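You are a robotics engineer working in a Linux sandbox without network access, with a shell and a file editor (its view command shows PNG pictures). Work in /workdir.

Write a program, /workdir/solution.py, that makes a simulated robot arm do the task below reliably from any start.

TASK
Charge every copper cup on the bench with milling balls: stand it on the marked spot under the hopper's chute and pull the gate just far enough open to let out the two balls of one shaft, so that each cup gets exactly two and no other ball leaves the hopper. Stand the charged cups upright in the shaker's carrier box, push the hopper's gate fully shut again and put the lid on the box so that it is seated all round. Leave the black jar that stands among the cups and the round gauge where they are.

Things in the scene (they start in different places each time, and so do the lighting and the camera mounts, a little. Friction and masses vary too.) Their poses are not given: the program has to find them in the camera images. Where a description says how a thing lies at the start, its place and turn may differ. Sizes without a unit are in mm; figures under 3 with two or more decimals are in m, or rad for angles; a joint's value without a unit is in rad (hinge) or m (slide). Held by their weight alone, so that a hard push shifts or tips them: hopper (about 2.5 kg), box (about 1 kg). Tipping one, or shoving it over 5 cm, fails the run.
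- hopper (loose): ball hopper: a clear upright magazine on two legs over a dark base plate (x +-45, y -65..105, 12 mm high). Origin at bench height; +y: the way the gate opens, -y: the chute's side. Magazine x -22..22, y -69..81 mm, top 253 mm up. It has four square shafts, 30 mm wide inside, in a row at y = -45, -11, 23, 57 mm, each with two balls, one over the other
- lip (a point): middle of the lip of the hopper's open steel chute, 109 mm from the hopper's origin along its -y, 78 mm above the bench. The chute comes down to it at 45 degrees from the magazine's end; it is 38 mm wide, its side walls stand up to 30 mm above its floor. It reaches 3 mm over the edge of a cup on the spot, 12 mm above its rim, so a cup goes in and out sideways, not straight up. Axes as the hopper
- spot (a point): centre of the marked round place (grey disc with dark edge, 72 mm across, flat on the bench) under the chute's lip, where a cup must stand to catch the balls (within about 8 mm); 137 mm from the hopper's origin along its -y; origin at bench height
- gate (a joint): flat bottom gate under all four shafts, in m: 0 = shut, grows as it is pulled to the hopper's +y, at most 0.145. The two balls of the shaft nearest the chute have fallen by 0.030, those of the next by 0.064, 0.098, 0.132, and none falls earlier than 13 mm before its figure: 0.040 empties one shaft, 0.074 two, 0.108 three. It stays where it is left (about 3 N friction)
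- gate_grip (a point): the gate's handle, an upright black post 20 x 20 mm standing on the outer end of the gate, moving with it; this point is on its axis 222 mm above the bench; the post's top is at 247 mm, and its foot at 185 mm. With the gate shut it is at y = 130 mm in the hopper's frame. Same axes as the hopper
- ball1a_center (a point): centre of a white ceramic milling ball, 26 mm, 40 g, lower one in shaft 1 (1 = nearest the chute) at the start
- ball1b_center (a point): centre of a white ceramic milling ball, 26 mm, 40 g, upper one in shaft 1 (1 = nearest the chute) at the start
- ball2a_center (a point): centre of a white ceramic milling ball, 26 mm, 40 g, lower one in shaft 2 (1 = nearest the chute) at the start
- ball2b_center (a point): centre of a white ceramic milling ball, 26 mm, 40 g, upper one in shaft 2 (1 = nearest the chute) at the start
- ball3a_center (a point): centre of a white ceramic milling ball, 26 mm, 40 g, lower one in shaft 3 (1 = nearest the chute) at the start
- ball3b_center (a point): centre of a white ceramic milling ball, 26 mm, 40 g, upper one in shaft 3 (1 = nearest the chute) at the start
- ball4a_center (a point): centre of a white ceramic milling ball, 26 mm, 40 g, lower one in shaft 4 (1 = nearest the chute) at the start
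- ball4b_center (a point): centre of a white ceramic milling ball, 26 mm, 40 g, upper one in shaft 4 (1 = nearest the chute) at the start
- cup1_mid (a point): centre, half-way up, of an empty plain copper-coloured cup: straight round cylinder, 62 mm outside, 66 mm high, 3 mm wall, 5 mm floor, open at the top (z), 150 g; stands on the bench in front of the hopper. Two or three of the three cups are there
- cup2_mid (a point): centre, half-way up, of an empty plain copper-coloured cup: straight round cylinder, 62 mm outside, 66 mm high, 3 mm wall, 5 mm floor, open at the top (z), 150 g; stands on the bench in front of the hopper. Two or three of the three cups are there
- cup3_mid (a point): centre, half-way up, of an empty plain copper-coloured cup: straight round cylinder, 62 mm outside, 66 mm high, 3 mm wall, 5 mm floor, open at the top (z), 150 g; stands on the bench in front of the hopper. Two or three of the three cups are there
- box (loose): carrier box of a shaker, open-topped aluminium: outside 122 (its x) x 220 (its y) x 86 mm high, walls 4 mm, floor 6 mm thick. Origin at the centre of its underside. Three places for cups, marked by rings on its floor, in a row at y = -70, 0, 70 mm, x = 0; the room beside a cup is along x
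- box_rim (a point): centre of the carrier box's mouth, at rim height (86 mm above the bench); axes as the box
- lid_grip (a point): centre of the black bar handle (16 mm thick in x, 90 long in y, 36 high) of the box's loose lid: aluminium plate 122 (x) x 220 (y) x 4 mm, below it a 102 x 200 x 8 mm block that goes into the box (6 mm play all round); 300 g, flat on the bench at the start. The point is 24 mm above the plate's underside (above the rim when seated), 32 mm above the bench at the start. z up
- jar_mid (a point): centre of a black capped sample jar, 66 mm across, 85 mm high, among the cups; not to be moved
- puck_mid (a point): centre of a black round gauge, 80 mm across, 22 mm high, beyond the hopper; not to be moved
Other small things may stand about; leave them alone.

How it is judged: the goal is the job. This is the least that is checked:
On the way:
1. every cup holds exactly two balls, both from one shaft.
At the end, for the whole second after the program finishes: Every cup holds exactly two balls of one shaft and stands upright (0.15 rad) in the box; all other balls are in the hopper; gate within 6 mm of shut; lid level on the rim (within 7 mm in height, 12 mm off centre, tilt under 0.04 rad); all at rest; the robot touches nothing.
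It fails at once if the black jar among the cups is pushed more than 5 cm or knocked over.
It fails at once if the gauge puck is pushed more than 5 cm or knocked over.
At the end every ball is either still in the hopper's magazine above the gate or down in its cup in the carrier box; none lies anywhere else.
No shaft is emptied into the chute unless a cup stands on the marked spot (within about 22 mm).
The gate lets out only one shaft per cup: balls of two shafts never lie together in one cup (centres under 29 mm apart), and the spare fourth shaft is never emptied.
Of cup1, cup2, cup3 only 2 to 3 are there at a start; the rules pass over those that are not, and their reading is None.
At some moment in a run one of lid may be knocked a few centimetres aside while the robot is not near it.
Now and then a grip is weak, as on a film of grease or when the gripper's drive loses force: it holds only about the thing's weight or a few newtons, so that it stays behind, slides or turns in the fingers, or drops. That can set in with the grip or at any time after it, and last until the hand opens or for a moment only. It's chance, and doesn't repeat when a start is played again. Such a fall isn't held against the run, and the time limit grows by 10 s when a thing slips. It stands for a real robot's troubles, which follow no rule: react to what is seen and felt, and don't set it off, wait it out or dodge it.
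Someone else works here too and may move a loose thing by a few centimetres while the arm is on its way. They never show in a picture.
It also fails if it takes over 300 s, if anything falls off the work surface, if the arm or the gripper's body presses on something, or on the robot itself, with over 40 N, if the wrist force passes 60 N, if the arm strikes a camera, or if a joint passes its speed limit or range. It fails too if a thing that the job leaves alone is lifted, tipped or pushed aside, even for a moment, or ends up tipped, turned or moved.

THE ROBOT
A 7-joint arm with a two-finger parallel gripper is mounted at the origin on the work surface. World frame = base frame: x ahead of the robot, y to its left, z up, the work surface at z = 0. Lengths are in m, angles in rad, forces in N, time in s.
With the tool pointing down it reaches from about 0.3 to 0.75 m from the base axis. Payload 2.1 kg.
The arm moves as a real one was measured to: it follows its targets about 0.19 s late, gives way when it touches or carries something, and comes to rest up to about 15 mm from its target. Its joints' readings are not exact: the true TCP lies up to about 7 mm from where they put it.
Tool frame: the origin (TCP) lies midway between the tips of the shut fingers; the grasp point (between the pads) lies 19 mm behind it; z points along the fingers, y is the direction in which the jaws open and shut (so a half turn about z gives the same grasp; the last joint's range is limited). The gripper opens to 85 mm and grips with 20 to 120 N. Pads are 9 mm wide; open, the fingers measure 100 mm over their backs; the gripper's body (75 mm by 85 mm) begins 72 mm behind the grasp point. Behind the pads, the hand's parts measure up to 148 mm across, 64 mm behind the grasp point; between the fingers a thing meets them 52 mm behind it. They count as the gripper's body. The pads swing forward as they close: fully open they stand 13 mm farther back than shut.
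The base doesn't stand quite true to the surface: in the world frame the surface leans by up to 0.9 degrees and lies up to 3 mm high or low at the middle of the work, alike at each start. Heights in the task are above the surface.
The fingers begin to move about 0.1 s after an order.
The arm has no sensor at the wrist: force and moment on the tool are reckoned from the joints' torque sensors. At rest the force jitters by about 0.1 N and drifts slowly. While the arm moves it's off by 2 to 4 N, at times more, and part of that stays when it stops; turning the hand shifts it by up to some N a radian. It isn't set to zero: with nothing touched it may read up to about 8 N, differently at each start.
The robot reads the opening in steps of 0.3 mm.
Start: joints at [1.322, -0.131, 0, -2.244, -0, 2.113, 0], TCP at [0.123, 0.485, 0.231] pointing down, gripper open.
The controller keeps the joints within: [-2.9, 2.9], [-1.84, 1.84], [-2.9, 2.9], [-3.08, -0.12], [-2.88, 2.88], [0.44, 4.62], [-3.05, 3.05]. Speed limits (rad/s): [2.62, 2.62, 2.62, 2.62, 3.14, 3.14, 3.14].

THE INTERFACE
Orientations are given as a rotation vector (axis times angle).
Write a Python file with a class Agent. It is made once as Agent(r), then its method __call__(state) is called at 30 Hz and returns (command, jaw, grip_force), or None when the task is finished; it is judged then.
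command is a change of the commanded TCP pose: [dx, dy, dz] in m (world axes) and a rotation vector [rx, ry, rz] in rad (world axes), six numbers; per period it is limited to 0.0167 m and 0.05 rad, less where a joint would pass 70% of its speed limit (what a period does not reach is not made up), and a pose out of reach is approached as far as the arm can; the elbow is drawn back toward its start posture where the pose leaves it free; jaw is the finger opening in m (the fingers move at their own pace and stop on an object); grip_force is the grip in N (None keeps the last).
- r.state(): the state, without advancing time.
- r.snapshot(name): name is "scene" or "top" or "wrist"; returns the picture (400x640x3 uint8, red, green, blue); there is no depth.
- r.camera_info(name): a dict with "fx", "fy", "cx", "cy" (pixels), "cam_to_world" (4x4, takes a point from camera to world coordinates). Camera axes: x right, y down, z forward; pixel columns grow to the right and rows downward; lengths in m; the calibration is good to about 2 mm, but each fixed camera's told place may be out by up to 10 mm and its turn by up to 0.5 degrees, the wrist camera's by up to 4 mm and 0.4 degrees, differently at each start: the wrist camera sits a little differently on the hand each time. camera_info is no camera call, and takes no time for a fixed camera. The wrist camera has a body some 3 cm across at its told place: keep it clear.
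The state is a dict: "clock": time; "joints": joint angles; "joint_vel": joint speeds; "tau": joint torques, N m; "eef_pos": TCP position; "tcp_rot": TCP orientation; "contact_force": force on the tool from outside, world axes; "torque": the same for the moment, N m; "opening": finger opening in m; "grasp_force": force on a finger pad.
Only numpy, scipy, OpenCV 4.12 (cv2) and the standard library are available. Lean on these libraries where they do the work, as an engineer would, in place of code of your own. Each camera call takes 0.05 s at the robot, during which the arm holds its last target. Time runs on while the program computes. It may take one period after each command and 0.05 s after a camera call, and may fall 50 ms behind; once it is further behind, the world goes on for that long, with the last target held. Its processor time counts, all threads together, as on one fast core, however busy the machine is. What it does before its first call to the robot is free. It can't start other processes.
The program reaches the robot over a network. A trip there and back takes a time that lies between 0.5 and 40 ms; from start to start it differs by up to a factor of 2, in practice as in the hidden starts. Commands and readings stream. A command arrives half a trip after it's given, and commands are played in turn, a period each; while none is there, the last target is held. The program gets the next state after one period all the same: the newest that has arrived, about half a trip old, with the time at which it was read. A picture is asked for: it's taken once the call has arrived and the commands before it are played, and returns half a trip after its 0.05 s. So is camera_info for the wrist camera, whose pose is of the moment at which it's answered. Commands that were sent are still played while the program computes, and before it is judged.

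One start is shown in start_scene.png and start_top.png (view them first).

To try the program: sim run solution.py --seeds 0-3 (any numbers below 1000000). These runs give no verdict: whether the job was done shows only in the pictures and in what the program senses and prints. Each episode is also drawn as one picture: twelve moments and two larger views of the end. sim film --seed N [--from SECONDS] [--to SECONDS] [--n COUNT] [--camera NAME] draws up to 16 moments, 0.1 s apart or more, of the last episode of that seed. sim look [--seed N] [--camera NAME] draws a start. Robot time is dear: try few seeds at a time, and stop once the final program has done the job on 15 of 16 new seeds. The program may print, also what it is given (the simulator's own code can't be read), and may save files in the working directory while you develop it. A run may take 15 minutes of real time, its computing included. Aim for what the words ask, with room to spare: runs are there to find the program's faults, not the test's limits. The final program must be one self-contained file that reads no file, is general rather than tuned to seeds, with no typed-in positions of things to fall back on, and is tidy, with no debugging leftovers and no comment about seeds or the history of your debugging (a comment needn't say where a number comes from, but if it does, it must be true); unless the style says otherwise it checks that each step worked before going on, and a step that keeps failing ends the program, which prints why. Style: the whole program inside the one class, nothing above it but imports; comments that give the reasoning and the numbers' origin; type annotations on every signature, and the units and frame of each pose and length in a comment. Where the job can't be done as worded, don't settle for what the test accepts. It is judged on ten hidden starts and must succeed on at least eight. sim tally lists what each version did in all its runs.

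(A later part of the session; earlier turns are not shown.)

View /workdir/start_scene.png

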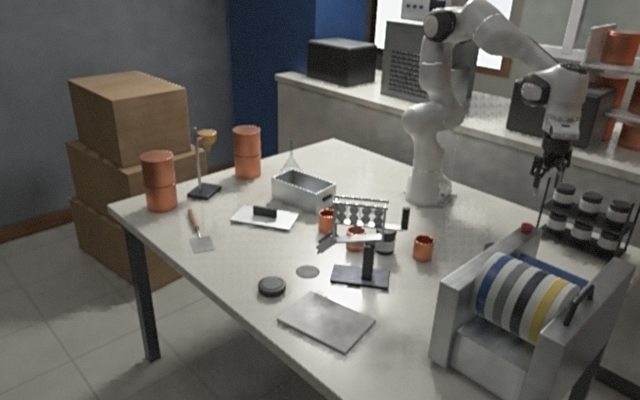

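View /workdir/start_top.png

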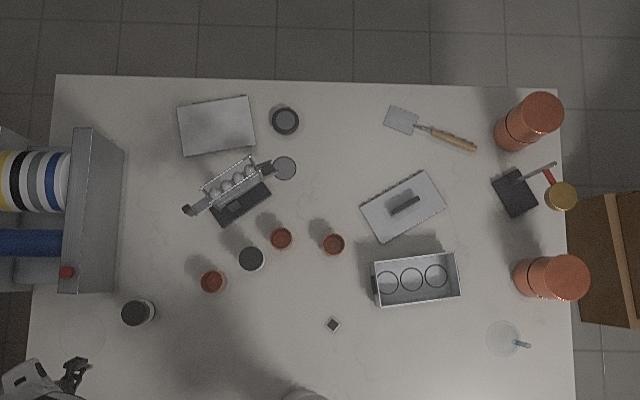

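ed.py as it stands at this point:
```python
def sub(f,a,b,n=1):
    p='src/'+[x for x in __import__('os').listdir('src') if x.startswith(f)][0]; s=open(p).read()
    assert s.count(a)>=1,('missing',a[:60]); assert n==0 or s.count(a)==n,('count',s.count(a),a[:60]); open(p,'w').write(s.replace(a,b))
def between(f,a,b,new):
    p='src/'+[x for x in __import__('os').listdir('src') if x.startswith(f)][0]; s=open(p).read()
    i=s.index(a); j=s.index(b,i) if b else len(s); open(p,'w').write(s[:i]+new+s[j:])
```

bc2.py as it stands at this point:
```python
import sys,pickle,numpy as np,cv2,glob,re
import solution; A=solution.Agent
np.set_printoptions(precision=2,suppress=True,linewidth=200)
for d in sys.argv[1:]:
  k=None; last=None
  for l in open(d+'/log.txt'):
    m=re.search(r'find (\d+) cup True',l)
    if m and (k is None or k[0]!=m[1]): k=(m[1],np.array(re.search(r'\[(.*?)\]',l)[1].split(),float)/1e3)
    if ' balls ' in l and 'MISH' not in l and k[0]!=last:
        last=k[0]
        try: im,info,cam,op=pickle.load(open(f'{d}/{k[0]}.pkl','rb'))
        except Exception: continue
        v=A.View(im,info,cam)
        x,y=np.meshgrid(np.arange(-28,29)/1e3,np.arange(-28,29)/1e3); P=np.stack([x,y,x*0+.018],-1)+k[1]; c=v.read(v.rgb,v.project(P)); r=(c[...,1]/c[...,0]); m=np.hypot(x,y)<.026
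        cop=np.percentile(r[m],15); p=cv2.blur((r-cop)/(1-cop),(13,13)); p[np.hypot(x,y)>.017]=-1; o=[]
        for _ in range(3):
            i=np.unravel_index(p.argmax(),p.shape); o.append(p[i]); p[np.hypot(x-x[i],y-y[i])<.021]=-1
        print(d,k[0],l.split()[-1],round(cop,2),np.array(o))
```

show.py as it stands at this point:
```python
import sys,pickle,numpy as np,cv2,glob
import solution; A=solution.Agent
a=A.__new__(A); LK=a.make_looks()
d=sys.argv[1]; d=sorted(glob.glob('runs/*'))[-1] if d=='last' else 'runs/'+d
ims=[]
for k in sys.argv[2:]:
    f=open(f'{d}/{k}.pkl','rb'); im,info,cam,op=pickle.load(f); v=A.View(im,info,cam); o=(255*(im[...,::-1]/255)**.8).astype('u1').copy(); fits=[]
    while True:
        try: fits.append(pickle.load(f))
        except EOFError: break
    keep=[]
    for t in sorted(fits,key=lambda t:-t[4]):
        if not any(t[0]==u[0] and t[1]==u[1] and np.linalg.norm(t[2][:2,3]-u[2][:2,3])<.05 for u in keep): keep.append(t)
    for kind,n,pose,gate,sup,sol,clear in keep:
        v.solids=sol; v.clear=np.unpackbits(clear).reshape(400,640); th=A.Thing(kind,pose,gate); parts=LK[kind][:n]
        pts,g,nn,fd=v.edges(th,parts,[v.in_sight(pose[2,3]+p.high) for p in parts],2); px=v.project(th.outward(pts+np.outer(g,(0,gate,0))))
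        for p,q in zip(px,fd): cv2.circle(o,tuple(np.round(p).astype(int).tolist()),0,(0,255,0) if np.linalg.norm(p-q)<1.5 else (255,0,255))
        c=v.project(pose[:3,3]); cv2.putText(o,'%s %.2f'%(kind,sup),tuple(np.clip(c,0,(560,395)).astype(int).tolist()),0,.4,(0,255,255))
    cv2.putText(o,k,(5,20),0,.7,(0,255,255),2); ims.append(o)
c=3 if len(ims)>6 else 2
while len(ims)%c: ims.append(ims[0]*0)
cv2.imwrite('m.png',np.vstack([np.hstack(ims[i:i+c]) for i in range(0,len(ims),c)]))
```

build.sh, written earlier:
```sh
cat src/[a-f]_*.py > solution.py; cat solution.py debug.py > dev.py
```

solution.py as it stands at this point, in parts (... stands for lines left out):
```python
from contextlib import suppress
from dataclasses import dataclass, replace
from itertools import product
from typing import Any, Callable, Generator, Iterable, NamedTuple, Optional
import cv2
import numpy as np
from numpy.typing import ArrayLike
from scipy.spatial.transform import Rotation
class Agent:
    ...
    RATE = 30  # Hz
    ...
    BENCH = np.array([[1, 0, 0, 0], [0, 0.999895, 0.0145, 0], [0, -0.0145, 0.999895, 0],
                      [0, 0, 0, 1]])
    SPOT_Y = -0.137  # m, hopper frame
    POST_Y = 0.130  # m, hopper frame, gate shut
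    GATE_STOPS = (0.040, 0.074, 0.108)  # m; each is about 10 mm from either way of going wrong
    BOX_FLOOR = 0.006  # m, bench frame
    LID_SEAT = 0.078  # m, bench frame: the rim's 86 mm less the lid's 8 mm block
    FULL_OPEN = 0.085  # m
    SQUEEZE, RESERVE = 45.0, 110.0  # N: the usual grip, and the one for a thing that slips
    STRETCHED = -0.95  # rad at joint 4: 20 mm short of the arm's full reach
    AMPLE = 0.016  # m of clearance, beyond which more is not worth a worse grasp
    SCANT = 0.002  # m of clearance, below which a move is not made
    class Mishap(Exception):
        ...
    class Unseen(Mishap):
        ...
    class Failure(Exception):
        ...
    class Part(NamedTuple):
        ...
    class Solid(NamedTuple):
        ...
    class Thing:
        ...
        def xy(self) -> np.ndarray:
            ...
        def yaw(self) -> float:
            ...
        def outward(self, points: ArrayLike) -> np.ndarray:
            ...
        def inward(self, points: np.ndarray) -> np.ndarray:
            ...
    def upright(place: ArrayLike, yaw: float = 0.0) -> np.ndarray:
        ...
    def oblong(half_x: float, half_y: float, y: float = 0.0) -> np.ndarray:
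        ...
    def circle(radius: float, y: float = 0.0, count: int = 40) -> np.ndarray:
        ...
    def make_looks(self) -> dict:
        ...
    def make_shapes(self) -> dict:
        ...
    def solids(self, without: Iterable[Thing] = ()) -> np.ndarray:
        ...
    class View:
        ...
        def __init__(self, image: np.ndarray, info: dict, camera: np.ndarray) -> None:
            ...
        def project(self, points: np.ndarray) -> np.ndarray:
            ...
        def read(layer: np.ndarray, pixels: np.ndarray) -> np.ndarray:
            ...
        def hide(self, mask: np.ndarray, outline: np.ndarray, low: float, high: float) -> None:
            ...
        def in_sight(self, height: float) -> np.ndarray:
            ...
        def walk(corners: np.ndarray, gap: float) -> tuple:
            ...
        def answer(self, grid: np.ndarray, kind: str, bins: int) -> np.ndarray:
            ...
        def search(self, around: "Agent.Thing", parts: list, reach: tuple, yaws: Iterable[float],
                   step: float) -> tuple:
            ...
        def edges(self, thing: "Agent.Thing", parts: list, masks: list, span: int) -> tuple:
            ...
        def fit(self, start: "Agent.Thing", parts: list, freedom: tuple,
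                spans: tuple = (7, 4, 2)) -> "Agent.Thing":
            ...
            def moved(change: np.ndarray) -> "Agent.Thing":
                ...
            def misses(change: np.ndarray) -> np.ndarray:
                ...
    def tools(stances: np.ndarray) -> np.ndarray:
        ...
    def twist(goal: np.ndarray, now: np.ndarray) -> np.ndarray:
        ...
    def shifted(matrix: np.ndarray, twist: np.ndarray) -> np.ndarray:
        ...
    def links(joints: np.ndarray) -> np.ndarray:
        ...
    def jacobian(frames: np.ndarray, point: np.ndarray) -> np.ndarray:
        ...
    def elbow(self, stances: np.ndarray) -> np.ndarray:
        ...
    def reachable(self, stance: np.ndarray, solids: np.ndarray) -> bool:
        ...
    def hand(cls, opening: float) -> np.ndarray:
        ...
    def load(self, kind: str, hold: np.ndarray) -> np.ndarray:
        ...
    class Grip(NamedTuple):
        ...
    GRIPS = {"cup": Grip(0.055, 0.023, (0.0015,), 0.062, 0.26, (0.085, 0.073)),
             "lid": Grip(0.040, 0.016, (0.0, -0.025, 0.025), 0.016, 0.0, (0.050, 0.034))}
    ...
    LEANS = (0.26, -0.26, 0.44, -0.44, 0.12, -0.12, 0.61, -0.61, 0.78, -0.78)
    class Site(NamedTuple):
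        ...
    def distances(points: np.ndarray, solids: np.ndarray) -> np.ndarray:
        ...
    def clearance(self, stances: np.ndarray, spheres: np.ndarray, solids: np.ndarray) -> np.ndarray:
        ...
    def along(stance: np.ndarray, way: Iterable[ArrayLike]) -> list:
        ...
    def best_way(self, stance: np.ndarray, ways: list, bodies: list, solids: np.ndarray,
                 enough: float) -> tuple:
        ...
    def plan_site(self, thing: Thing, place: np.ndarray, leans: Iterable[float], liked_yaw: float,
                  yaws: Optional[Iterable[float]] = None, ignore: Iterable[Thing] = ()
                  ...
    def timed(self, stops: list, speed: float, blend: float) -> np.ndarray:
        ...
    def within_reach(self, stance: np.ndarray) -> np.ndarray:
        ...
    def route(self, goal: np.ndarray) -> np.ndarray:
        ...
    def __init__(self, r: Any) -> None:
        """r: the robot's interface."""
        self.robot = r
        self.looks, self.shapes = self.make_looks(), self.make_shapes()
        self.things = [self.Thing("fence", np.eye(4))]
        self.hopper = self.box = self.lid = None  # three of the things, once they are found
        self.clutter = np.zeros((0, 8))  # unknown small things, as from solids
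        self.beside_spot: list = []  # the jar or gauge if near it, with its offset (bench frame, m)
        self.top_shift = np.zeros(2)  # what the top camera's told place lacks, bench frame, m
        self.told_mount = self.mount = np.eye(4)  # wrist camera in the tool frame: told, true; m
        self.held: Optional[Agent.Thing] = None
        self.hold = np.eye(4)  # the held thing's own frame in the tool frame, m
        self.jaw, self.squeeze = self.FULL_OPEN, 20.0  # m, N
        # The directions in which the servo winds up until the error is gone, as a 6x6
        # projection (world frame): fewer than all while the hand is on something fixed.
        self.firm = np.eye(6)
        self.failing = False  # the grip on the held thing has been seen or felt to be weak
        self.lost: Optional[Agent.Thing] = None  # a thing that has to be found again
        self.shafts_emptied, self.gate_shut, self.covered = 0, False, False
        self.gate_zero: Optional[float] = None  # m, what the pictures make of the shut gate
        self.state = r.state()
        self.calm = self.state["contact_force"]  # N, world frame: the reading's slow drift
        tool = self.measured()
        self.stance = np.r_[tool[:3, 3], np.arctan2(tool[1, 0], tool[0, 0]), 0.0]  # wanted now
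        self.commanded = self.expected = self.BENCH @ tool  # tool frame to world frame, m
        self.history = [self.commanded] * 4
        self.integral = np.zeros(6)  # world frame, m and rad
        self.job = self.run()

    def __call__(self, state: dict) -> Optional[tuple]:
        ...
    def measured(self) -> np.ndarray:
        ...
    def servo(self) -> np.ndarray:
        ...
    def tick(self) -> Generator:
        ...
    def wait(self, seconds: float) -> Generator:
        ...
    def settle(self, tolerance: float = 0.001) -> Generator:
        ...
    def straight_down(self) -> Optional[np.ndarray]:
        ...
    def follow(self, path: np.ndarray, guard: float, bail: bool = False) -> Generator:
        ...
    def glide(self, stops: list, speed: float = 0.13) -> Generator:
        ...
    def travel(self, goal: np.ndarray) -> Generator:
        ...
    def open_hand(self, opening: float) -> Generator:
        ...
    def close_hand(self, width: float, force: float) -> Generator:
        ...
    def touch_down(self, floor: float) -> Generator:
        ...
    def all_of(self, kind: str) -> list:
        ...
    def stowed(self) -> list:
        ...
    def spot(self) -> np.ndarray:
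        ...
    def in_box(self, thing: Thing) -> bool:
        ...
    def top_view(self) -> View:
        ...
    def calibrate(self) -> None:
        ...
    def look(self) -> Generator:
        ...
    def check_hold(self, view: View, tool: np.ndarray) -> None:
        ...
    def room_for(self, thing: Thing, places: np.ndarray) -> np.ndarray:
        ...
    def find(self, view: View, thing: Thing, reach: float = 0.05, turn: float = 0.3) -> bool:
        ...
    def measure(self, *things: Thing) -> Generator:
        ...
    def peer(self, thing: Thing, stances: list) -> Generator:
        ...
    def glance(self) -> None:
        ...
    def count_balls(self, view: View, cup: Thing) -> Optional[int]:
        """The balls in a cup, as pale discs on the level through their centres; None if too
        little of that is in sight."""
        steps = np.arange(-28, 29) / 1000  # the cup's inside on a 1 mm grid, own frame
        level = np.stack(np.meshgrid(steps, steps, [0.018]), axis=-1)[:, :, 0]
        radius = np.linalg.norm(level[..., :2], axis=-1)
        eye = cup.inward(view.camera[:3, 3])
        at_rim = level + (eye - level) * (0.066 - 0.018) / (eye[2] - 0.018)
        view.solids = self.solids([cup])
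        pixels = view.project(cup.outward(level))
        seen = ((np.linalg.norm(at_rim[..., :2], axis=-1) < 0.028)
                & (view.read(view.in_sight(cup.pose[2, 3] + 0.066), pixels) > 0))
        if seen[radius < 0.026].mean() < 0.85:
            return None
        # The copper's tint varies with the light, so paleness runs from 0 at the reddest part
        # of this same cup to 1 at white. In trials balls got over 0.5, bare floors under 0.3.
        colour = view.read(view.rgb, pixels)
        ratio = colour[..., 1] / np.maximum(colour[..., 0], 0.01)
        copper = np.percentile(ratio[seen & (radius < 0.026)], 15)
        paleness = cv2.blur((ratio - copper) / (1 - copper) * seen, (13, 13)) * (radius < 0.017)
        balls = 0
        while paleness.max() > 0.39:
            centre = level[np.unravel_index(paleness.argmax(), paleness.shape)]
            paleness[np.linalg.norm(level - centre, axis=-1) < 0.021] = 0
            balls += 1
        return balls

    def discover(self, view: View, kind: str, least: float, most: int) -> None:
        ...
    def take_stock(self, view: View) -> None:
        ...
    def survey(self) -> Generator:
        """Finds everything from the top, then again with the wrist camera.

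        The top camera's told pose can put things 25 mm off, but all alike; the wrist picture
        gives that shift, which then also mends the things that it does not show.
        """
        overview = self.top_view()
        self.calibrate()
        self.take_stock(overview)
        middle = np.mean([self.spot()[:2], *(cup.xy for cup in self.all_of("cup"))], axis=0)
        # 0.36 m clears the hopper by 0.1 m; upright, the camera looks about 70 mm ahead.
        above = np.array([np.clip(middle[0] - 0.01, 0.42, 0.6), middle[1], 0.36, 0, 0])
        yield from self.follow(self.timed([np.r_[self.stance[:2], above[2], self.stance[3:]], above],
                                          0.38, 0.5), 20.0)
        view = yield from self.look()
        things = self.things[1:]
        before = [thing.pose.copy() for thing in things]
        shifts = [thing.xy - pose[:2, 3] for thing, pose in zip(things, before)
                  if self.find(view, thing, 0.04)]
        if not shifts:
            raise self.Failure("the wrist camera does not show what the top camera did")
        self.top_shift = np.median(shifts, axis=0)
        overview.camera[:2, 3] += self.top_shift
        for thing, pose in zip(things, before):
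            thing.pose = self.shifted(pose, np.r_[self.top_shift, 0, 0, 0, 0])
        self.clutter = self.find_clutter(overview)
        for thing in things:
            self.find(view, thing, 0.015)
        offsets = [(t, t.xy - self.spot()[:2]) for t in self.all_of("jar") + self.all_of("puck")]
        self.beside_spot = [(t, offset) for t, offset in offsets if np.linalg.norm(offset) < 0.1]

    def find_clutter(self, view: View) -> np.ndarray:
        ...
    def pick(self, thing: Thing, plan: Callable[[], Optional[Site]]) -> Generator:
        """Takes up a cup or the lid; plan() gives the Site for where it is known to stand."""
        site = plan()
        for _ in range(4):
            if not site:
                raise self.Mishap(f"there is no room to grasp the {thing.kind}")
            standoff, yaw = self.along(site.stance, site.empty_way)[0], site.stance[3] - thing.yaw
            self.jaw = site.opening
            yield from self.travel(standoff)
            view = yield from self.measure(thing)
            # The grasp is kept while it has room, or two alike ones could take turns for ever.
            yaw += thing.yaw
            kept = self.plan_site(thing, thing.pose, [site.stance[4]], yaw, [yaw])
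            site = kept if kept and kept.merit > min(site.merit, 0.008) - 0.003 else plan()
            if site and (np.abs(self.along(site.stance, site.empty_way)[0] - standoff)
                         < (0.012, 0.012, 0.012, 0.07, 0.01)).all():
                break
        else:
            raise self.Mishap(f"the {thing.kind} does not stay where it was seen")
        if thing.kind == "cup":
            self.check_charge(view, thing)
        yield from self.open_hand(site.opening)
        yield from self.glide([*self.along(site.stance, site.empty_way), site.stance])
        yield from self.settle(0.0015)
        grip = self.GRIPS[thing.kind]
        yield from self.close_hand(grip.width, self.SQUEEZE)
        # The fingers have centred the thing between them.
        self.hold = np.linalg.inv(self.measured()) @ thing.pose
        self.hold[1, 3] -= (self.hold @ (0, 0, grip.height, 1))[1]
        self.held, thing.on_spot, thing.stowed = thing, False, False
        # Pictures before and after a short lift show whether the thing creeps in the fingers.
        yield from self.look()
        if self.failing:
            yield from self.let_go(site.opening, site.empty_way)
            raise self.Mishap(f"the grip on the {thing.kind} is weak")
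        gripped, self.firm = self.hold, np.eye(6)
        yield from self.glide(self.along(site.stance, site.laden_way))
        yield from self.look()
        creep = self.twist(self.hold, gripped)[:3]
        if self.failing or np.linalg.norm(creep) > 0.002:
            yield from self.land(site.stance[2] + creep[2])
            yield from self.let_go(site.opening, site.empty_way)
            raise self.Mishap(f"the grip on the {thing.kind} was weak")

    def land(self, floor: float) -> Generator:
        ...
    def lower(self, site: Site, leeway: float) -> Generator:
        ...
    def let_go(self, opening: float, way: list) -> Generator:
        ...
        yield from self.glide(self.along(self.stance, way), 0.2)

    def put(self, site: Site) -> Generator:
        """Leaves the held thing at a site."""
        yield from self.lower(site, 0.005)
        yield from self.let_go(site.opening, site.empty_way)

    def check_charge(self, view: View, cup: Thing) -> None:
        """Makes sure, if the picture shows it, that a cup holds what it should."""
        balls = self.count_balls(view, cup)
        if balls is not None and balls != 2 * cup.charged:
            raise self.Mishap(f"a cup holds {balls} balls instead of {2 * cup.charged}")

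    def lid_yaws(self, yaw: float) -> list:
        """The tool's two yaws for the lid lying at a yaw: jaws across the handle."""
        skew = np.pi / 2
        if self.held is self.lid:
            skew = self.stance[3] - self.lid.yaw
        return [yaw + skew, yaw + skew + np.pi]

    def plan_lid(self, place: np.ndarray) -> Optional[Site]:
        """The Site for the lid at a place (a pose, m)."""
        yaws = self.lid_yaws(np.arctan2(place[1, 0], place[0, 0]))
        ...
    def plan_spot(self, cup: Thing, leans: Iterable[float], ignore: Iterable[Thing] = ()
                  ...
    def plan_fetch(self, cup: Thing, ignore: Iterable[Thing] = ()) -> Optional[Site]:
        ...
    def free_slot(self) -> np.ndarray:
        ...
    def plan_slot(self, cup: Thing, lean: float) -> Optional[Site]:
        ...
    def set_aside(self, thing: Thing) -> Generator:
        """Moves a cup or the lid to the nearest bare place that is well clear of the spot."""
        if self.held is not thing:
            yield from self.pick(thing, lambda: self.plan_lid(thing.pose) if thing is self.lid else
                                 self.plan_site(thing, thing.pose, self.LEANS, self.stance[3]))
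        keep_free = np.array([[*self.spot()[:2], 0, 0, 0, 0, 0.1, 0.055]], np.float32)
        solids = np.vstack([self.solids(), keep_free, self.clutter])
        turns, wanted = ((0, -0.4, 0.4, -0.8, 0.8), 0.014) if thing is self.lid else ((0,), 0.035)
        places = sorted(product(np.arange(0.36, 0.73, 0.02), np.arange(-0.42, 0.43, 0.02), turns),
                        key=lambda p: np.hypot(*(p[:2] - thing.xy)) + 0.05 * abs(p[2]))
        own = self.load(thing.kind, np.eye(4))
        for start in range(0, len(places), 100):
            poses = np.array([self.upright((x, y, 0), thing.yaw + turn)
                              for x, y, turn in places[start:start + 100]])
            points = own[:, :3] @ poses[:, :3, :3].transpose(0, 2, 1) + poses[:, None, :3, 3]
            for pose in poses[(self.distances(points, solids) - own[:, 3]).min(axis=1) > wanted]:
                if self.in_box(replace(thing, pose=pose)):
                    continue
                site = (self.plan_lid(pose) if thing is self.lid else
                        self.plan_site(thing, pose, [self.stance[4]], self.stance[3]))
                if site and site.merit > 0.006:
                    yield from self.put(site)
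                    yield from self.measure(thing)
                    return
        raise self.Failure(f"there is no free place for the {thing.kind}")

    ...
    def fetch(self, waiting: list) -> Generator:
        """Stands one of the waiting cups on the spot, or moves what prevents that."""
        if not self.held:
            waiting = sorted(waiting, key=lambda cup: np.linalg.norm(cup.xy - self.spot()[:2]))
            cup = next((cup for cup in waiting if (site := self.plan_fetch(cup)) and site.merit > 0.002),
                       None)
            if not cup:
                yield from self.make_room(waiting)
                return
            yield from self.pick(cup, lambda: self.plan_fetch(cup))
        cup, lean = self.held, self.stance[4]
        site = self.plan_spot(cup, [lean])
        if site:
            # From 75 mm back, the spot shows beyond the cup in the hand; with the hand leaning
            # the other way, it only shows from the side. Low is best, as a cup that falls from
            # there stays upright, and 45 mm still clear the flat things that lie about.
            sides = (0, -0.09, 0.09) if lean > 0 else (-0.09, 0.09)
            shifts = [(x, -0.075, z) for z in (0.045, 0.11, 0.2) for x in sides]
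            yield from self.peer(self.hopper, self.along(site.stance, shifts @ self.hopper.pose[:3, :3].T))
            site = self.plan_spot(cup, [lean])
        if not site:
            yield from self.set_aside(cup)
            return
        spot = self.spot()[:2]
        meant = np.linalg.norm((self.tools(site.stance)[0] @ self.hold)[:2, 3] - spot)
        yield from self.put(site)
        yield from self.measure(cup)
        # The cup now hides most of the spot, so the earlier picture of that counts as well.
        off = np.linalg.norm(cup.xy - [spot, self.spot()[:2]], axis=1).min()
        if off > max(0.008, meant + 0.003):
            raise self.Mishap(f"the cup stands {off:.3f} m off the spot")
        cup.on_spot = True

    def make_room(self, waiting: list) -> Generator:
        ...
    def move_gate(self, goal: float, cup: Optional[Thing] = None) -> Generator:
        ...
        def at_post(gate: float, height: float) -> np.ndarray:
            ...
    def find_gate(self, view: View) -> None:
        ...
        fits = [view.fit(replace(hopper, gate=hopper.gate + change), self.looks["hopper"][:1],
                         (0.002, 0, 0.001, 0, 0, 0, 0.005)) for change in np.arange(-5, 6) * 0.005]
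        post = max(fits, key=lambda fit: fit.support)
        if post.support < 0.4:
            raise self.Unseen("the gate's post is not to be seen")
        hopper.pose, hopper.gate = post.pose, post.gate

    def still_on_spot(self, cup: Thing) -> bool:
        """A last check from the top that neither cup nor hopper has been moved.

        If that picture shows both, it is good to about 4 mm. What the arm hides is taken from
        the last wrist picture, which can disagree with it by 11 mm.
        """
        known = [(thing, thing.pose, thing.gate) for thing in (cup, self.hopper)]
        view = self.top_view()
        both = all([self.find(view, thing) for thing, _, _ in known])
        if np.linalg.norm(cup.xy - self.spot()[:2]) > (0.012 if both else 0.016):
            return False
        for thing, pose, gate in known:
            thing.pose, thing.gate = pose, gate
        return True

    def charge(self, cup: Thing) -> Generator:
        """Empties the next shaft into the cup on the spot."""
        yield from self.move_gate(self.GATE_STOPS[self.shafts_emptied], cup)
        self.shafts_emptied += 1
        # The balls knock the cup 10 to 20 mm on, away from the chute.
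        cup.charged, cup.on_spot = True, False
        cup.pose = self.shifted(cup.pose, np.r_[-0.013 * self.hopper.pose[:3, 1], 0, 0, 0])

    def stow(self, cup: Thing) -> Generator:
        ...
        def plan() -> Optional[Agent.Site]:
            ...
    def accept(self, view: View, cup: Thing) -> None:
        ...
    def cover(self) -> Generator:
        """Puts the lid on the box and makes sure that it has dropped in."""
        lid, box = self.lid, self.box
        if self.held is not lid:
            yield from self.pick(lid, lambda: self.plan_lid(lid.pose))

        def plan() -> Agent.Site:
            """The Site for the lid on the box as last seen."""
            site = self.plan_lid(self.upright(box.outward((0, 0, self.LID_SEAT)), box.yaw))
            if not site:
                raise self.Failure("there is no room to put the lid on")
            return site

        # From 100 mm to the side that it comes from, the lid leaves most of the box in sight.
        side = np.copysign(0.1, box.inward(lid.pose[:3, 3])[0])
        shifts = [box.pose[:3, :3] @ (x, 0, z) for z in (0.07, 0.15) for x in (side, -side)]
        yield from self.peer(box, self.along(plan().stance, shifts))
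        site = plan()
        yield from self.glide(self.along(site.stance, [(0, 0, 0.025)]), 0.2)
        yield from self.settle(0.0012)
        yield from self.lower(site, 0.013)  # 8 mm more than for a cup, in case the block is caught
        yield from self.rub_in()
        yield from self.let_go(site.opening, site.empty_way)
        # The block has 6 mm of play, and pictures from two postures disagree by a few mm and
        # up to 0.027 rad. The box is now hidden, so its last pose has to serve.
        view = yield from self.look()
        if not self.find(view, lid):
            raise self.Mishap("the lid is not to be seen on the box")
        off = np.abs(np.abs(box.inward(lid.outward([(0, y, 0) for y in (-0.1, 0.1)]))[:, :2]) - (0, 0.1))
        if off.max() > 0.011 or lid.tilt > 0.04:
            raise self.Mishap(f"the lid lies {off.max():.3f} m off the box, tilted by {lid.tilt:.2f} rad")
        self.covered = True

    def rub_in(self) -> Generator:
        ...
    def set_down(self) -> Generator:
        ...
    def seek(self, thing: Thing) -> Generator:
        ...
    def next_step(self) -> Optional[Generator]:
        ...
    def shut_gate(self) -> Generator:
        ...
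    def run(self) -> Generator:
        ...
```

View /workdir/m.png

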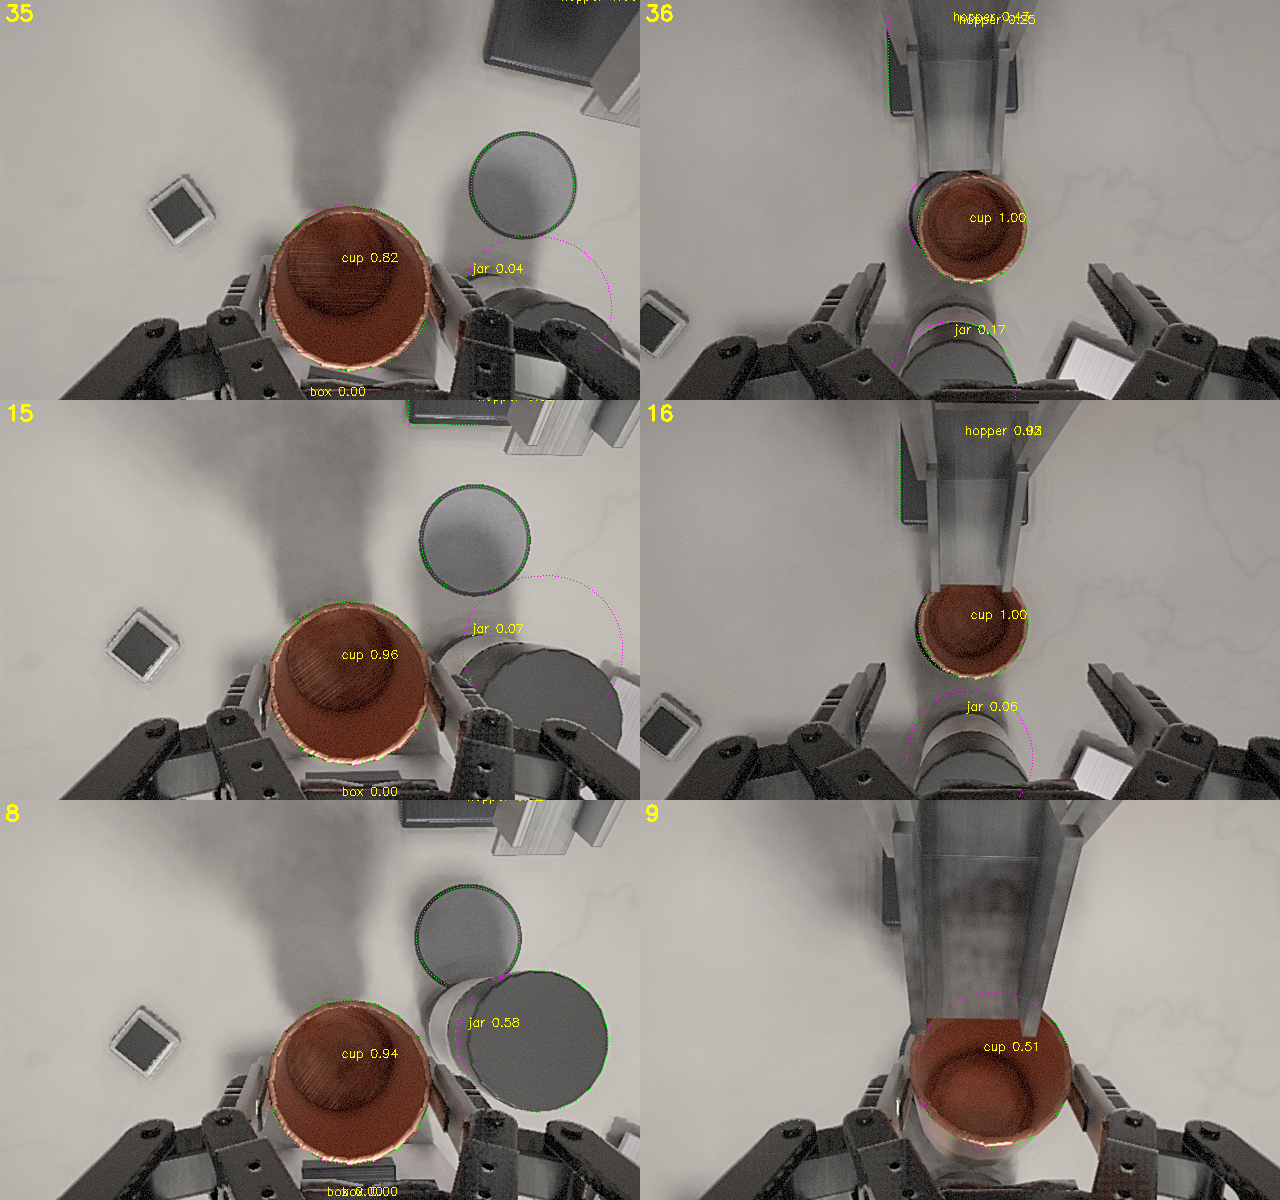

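```bash
cd /workdir && cat > p14.py <<'E'
from ed import *
between('f','''    def check_charge''','''    def lid_yaws''','''    def check_charge(self, view: View, cup: Thing) -> None:
        """Makes sure, if the picture shows it, that a charged cup has both its balls.

        A sheen on the copper can pass for a ball, so more than two is left to the gate's
        measured opening to rule out.
        """
        balls = self.count_balls(view, cup)
        if balls is not None and balls < 2:
            raise self.Mishap(f"a charged cup holds {balls} balls instead of 2")

''')
sub('f','''        if thing.kind == "cup":
            self.check_charge''','''        if thing.charged:
            self.check_charge''')
sub('e','In trials balls got over 0.5, bare floors under 0.3.','In trials balls got over 0.5, matt floors under 0.3.')
sub('e','paleness.max() > 0.39','paleness.max() > 0.35')
between('f','''    def still_on_spot''','''    def charge''','''    def still_on_spot(self, cup: Thing) -> bool:
        """A last check that neither the cup nor the hopper has been moved since the cup was put.

        A top picture that shows both is good to about 4 mm. What it does not show is taken
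        from the last wrist pictures, which can disagree with it or each other by 13 mm.
        """
        hopper, view = self.hopper, self.top_view()
        known = cup.pose, hopper.pose, hopper.gate
        both = self.find(view, cup) and self.find(view, hopper)
        off = np.linalg.norm(hopper.inward(cup.pose[:3, 3])[:2] - self.stand)
        still = bool(off < (0.012 if both else 0.016))
        cup.pose, hopper.pose, hopper.gate = known[0] if still else cup.pose, *known[1:]
        return still

''')
between('f','''        spot = self.spot()[:2]
        meant''','''        yield from self.put(site)
        yield from self.measure(cup)''','''        spot = self.spot()[:2]
        self.stand = self.hopper.inward((self.tools(site.stance)[0] @ self.hold)[:3, 3])[:2]
''')
sub('f','max(0.008, meant + 0.003)','max(0.008, np.linalg.norm(self.stand - (0, self.SPOT_Y)) + 0.003)')
sub('d','''        self.top_shift = np''','''        self.stand = np.array([0, self.SPOT_Y])  # where the last cup was aimed, hopper frame, m
        self.top_shift = np''')
sub('f','''        """Leaves the held thing at a site."""
        yield from self.lower(site, 0.005)''','''        """Leaves the held thing at a site, whose height as seen may be 8 mm out."""
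        yield from self.lower(site, 0.008)''')
sub('f','self.lower(site, 0.013)','self.lower(site, 0.016)')
E
python3 p14.py; sh build.sh; sim run dev.py --seeds 274,276,104,105 2>&1 | tail -50
```

```text
seed 274: ran (203.12 s, 19.38 s of it while the program computed)
  peaks (forces smoothed over 0.04 s; joint_speed as a share of its limit): {'wrist_N': 12.51, 'joint_speed': 0.52}; upsets: ['lid knocked at 17.1 s', 'cup1 was moved 27 mm at 90.0 s']
  printed:
    DIR /workdir/runs/23133759506
    36 s: the cup is no longer on the spot; trying again
    70 s: the grip on the cup is weak; trying again
    Done: 3 cups charged and boxed, gate shut, lid seated.
seed 276: ran (43.93 s, 13.95 s of it while the program computed)
  peaks (forces smoothed over 0.04 s; joint_speed as a share of its limit): {'wrist_N': 11.69, 'joint_speed': 0.35}; upsets: ['lid knocked at 26.8 s', 'cup1 was moved 28 mm at 34.2 s']
  printed:
    DIR /workdir/runs/23133764957
    38 s: there is no room to grasp the cup; trying again
    38 s: there is no room to grasp the cup; trying again
    38 s: there is no room to grasp the cup; trying again
    38 s: there is no room to grasp the cup; trying again
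    38 s: there is no room to grasp the cup; trying again
    Stopped: six tries brought no progress; last, there is no room to grasp the cup
seed 104: ran (123.15 s, 10.05 s of it while the program computed)
  peaks (forces smoothed over 0.04 s; joint_speed as a share of its limit): {'wrist_N': 13.44, 'joint_speed': 0.52}; upsets: ['lid knocked at 31.8 s']
  printed:
    DIR /workdir/runs/23133783410
    Done: 2 cups charged and boxed, gate shut, lid seated.
seed 105: ran (111.26 s, 10.83 s of it while the program computed)
  peaks (forces smoothed over 0.04 s; joint_speed as a share of its limit): {'wrist_N': 12.09, 'joint_speed': 0.55}; upsets: ['cup1 was moved 29 mm at 21.2 s', 'lid knocked at 54.2 s']
  printed:
    DIR /workdir/runs/23133774487
    71 s: the grip on the lid was weak; trying again
    104 s: a charged cup holds 1 balls instead of 2; trying again
    105 s: a charged cup holds 1 balls instead of 2; trying again
    107 s: a charged cup holds 1 balls instead of 2; trying again
    108 s: a charged cup holds 1 balls instead of 2; trying again
    109 s: a charged cup holds 1 balls instead of 2; trying again
    Stopped: six tries brought no progress; last, a charged cup holds 1 balls instead of 2
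seed 104 drawn, picture: /workdir/pics/film_37_104.png
seed 105 drawn, picture: /workdir/pics/film_37_105.png
seed 274 drawn, picture: /workdir/pics/film_37_274.png
seed 276 drawn, picture: /workdir/pics/film_37_276.png
4 run
```

```bash
cd /workdir && f() { awk -v a=$2 -v b=$3 '$1>a && $1<b' runs/$1/log.txt | cut -c1-175; echo; }; f 23133759506 24 50 | grep -v "lid True\|hold"; f 23133764957 26 39 | head -30; f 23133774487 84 106 | grep -v "lid True"; python3 bc2.py runs/23133774487; python3 show.py 23133774487 $(grep VIEW runs/23133774487/log.txt | awk '$1>90 && $1<105{print $3}' | tail -6)
```

View /workdir/m.png

```text
27.5 touch -4.2 xyerr [-0.7 -0.1]
28.8 VIEW 9 [ 0.582 -0.127  0.103 -1.393  0.26 ]
28.8   find 9 cup True [ 575.2 -113.7   -4.8] d [-2.8 -0.4 -0.2] yaw 15.5 g 0.0 sup 1.00 tilt 0.000
28.8   find 9 hopper True [550.1  20.1  -0.3] d [-4.5 -2.2  0.2] yaw 10.2 g -1.3 sup 0.93 tilt 0.002
28.8 VIEW 10 [ 0.582 -0.127  0.103 -1.393  0.26 ]
28.8   find 10 cup True [378.5 250.4   0. ] d [-5.9 -4.6  0.1] yaw 0.0 g 0.0 sup 0.89 tilt 0.000
28.8   find 10 cup False [520.7 281.7   0.9] d [0. 0. 0.] yaw 0.0 g 0.0 [0.01, 0.25]
28.8 STEP charge
32.8 VIEW 11 [0.527 0.147 0.284 0.178 0.   ]
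32.8   find 11 hopper True [547.4  14.5   8.8] d [-2.6 -5.6  9.2] yaw 10.2 g 1.4 sup 0.80 tilt 0.012
32.8   gate 1.5 [0.0, 0.0, 0.0, 0.0, 0.59, 0.6, 0.57, 0.0, 0.0, 0.0, 0.0]
34.7 close [0.524 0.144 0.225 0.177 0.   ] [1.5 0.4 0.9]
35.2 closed 0.019110000000000002 22.53790318965912
35.2 VIEW 12 [0.524 0.144 0.225 0.177 0.   ]
35.2   find 12 cup True [ 573.5 -119.8    0.1] d [-1.7 -6.1  4.8] yaw 15.5 g 0.0 sup 0.51 tilt 0.000
35.2   find 12 hopper True [542.7  39.3   0.3] d [-4.6 24.8 -8.5] yaw 10.3 g 0.9 sup 0.52 tilt 0.000
36.5 MISHAP the cup is no longer on the spot
36.5 VIEW 13 [0.524 0.144 0.293 0.177 0.   ]
36.5   find 13 cup True [ 573.3 -119.9    0.1] d [-0.2 -0.1  0. ] yaw 15.5 g 0.0 sup 0.56 tilt 0.000
36.5   find 13 cup True [382.1 253.3  -0.2] d [-2.3 -1.8 -0.1] yaw 0.0 g 0.0 sup 0.46 tilt 0.000
36.5   find 13 cup False [520.7 281.7   0.9] d [0. 0. 0.] yaw 0.0 g 0.0 [0.0, 0.0]
36.5 STEP fetch
40.6 VIEW 14 [ 0.576 -0.134  0.105  1.748 -0.26 ]
40.6   find 14 cup True [ 577.1 -111.4   -4.1] d [ 3.6  8.4 -4.2] yaw 15.5 g 0.0 sup 0.85 tilt 0.000
40.6   find 14 hopper True [554.   21.2  -2. ] d [  6.7   6.7 -10.8] yaw 10.2 g 1.5 sup 0.91 tilt 0.002
42.4 close [ 0.576 -0.107  0.028  1.748 -0.26 ] [ 0.9 -1.   0.7]
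42.8 closed 0.05978700000000001 50.75306367507949
43.0 VIEW 15 [ 0.576 -0.107  0.028  1.748 -0.26 ]
44.8 VIEW 16 [ 0.597 -0.128  0.048  1.748 -0.26 ]
46.3 VIEW 17 [ 0.68  -0.169  0.077  1.749 -0.26 ]
46.3   find 17 hopper True [559.8  22.7   0.3] d [5.8 1.5 2.2] yaw 7.8 g 1.5 sup 0.90 tilt 0.007
46.3 PUT [ 0.578 -0.11   0.034  1.706 -0.26 ] 0.085 [[0.003, -0.019, 0.072]] [[0.0, 0.0, 0.004], [0.02, -0.022, 0.004], [0.02, -0.022, 0.02]] 0.014

26.8 VIEW 9 [ 0.571 -0.106  0.104 -1.277  0.26 ]
26.8   find 9 cup True [564.  -92.7  -4.4] d [-3.  -1.8 -1.4] yaw 1.1 g 0.0 sup 0.77 tilt 0.000
26.8   find 9 hopper True [510.5  33.    3.7] d [-11.2  -2.4   3.4] yaw 16.8 g 1.6 sup 0.65 tilt 0.001
26.8   find 9 jar True [ 551.5 -156.4    0.2] d [-1.7 -0.2  0.2] yaw -0.0 g 0.0 sup 1.00 tilt 0.000
26.8 VIEW 10 [ 0.571 -0.106  0.104 -1.277  0.26 ]
26.8   find 10 lid True [ 628.  -290.1   -0.2] d [-42.7 -44.9  -0. ] yaw -53.3 g 0.0 sup 0.42 tilt 0.000
26.8   find 10 cup True [319.1 307.3   0.1] d [-7.6 -6.6  0.2] yaw 0.0 g 0.0 sup 0.81 tilt 0.000
26.8   find 10 cup True [520.8 197.7  -1. ] d [-2.8 -2.  -0.3] yaw -0.0 g 0.0 sup 0.61 tilt 0.000
26.8 STEP charge
31.3 VIEW 11 [0.472 0.159 0.288 0.293 0.   ]
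31.3   find 11 hopper True [516.5  26.2   5.6] d [ 6.  -6.8  1.9] yaw 13.6 g 0.9 sup 0.78 tilt 0.009
31.3   gate 0.9 [0.03, 0.06, 0.06, 0.03, 0.49, 0.63, 0.62, 0.0, 0.05, 0.03, 0.03]
33.1 VIEW 12 [0.486 0.153 0.29  0.238 0.   ]
33.1   find 12 hopper True [516.2  27.9   6.2] d [-0.1  1.7  0.5] yaw 13.6 g 1.1 sup 0.82 tilt 0.009
33.1   gate 1.2 [0.0, 0.18, 0.03, 0.0, 0.28, 0.62, 0.06, 0.06, 0.15, 0.3, 0.43]
34.7 close [0.485 0.155 0.222 0.238 0.   ] [-0.6 -1.1  0.4]
35.2 closed 0.019110000000000002 22.744016647338867
35.2 VIEW 13 [0.485 0.155 0.222 0.238 0.   ]
35.2   find 13 cup False [564.  -92.7  -4.4] d [0. 0. 0.] yaw 1.1 g 0.0 [0.12, 0.16]
38.0 VIEW 14 [0.475 0.196 0.29  0.238 0.   ]
38.0   find 14 hopper True [515.4  24.8   7. ] d [-0.8 -3.1  0.8] yaw 13.7 g 43.4 sup 0.82 tilt 0.007
38.0   gate 43.2 [0.0, 0.03, 0.08, 0.0, 0.52, 0.36, 0.36, 0.13, 0.2, 0.21, 0.21]
38.0 VIEW 15 [0.475 0.196 0.29  0.238 0.   ]
38.0   find 15 lid True [ 628.8 -289.7   -0.4] d [-41.9 -44.5  -0.2] yaw -53.2 g 0.0 sup 0.92 tilt 0.000
38.0   find 15 cup False [ 567.1 -105.3   -4.4] d [0. 0. 0.] yaw 1.1 g 0.0 [0.27, 0.31]
38.0   find 15 cup True [319.6 308.   -0. ] d [-7.1 -5.9  0.1] yaw 0.0 g 0.0 sup 0.44 tilt 0.000
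38.0   find 15 cup False [523.6 199.7  -0.7] d [0. 0. 0.] yaw -0.0 g 0.0 [0.0, 0.0]
38.0 STEP stow
38.0 MISHAP there is no room to grasp the cup
38.0 VIEW 16 [0.475 0.196 0.29  0.238 0.   ]
84.6 VIEW 34 [ 0.467 -0.147  0.085  1.381 -0.26 ]
84.6   hold [  4.9   0.1 -23.4] sup 0.98 tilt [0.007 0.005]
84.6   find 34 hopper True [601.2  43.2  -1.9] d [  1.5   2.5 -10.7] yaw -10.8 g 41.1 sup 1.00 tilt 0.004
84.6   find 34 box True [ 449.4 -316.3   -2.2] d [1.6 0.9 3.8] yaw 2.8 g 0.0 sup 0.95 tilt 0.008
84.6   find 34 jar False [438.4 -43.5   0.3] d [0. 0. 0.] yaw -0.0 g 0.0 [0.01, 0.0]
84.6 PUT [ 0.568 -0.087  0.029  1.383 -0.26 ] 0.085 [[-0.004, -0.019, 0.072]] [[0.0, 0.0, 0.004], [-0.021, -0.021, 0.004], [-0.021, -0.021, 0.02]] 0.014
89.2 touch -1.1 xyerr [ 1.8 -0.1]
90.5 VIEW 35 [ 0.565 -0.106  0.101  1.383 -0.26 ]
90.5   find 35 cup True [567.2 -89.9  -5.9] d [-2.7 -1.2 -3. ] yaw 0.1 g 0.0 sup 0.88 tilt 0.001
90.5   find 35 hopper True [599.2  43.7  -3. ] d [-2.   0.6 -1.1] yaw -10.7 g 41.1 sup 0.95 tilt 0.003
90.5 VIEW 36 [ 0.565 -0.106  0.101  1.383 -0.26 ]
90.5 STEP charge
94.8 VIEW 37 [ 0.631  0.212  0.281 -0.187  0.   ]
94.8   find 37 hopper True [595.7  38.1  12.3] d [-3.5 -5.6 15.3] yaw -11.4 g 41.0 sup 0.76 tilt 0.010
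94.8   gate 40.6 [0.0, 0.0, 0.0, 0.02, 0.07, 0.51, 0.28, 0.0, 0.05, 0.01, 0.0]
96.3 close [ 0.627  0.206  0.228 -0.2    0.   ] [-1.4 -0.7 -0.3]
96.8 closed 0.019110000000000002 21.899344325065613
96.8 VIEW 38 [ 0.627  0.206  0.228 -0.2    0.   ]
96.8   find 38 cup True [ 565.8 -103.5   -0. ] d [ -1.4 -13.7   5.9] yaw 0.1 g 0.0 sup 0.60 tilt 0.000
96.8   find 38 hopper False [593.6  38.5  12.1] d [0. 0. 0.] yaw -11.4 g 40.6 [0.2, 0.07]
99.5 VIEW 39 [ 0.635  0.241  0.296 -0.2    0.   ]
99.5   find 39 hopper True [595.1  34.7   0.3] d [  1.6  -3.8 -11.8] yaw -11.1 g 76.8 sup 0.85 tilt 0.003
99.5   gate 76.9 [0.0, 0.0, 0.0, 0.0, 0.9, 0.95, 0.95, 0.04, 0.04, 0.0, 0.0]
99.5 VIEW 40 [ 0.635  0.241  0.296 -0.2    0.   ]
99.5   find 40 cup True [ 562.4 -105.6   -6. ] d [-2.3 -3.  -0.1] yaw 0.1 g 0.0 sup 0.91 tilt 0.000
99.5 STEP stow
104.0 VIEW 41 [ 0.562 -0.114  0.1   -1.765  0.26 ]
104.0   find 41 cup True [560.6 -97.5  -3.3] d [-4.1  5.1  2.6] yaw 0.1 g 0.0 sup 1.00 tilt 0.000
104.0   find 41 hopper True [599.2  44.3  -3.6] d [ 4.1  9.5 -3.9] yaw -11.1 g 76.9 sup 0.81 tilt 0.000
104.0   balls 1
104.0 MISHAP a charged cup holds 1 balls instead of 2
104.0 VIEW 42 [ 0.562 -0.114  0.1   -1.765  0.26 ]
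104.0   find 42 cup False [560.6 -97.5  -3.3] d [0. 0. 0.] yaw 0.1 g 0.0 [0.0, 0.0]
104.0 STEP stow
105.3 VIEW 43 [ 0.558 -0.109  0.102 -1.765  0.26 ]
105.3   find 43 cup True [560.1 -99.4  -2.8] d [-0.5 -1.8  0.4] yaw 0.1 g 0.0 sup 1.00 tilt 0.000
105.3   find 43 hopper True [598.6  41.9  -3. ] d [-0.6 -2.3  0.6] yaw -11.1 g 76.9 sup 0.73 tilt 0.000
105.3   balls 1
105.3 MISHAP a charged cup holds 1 balls instead of 2
105.3 VIEW 44 [ 0.558 -0.109  0.102 -1.765  0.26 ]
105.3   find 44 cup False [560.1 -99.4  -2.8] d [0. 0. 0.] yaw 0.1 g 0.0 [0.0, 0.0]
105.3 STEP stow

runs/23133774487 21 2 0.42 [0.92 0.83 0.23]
runs/23133774487 25 2 0.4 [0.92 0.81 0.22]
runs/23133774487 41 1 0.42 [0.87 0.24 0.18]
runs/23133774487 43 1 0.44 [0.86 0.22 0.18]
runs/23133774487 45 1 0.43 [0.85 0.23 0.19]
runs/23133774487 47 1 0.44 [0.86 0.22 0.17]
runs/23133774487 49 1 0.43 [0.86 0.22 0.19]
runs/23133774487 51 1 0.44 [0.87 0.22 0.17]
```

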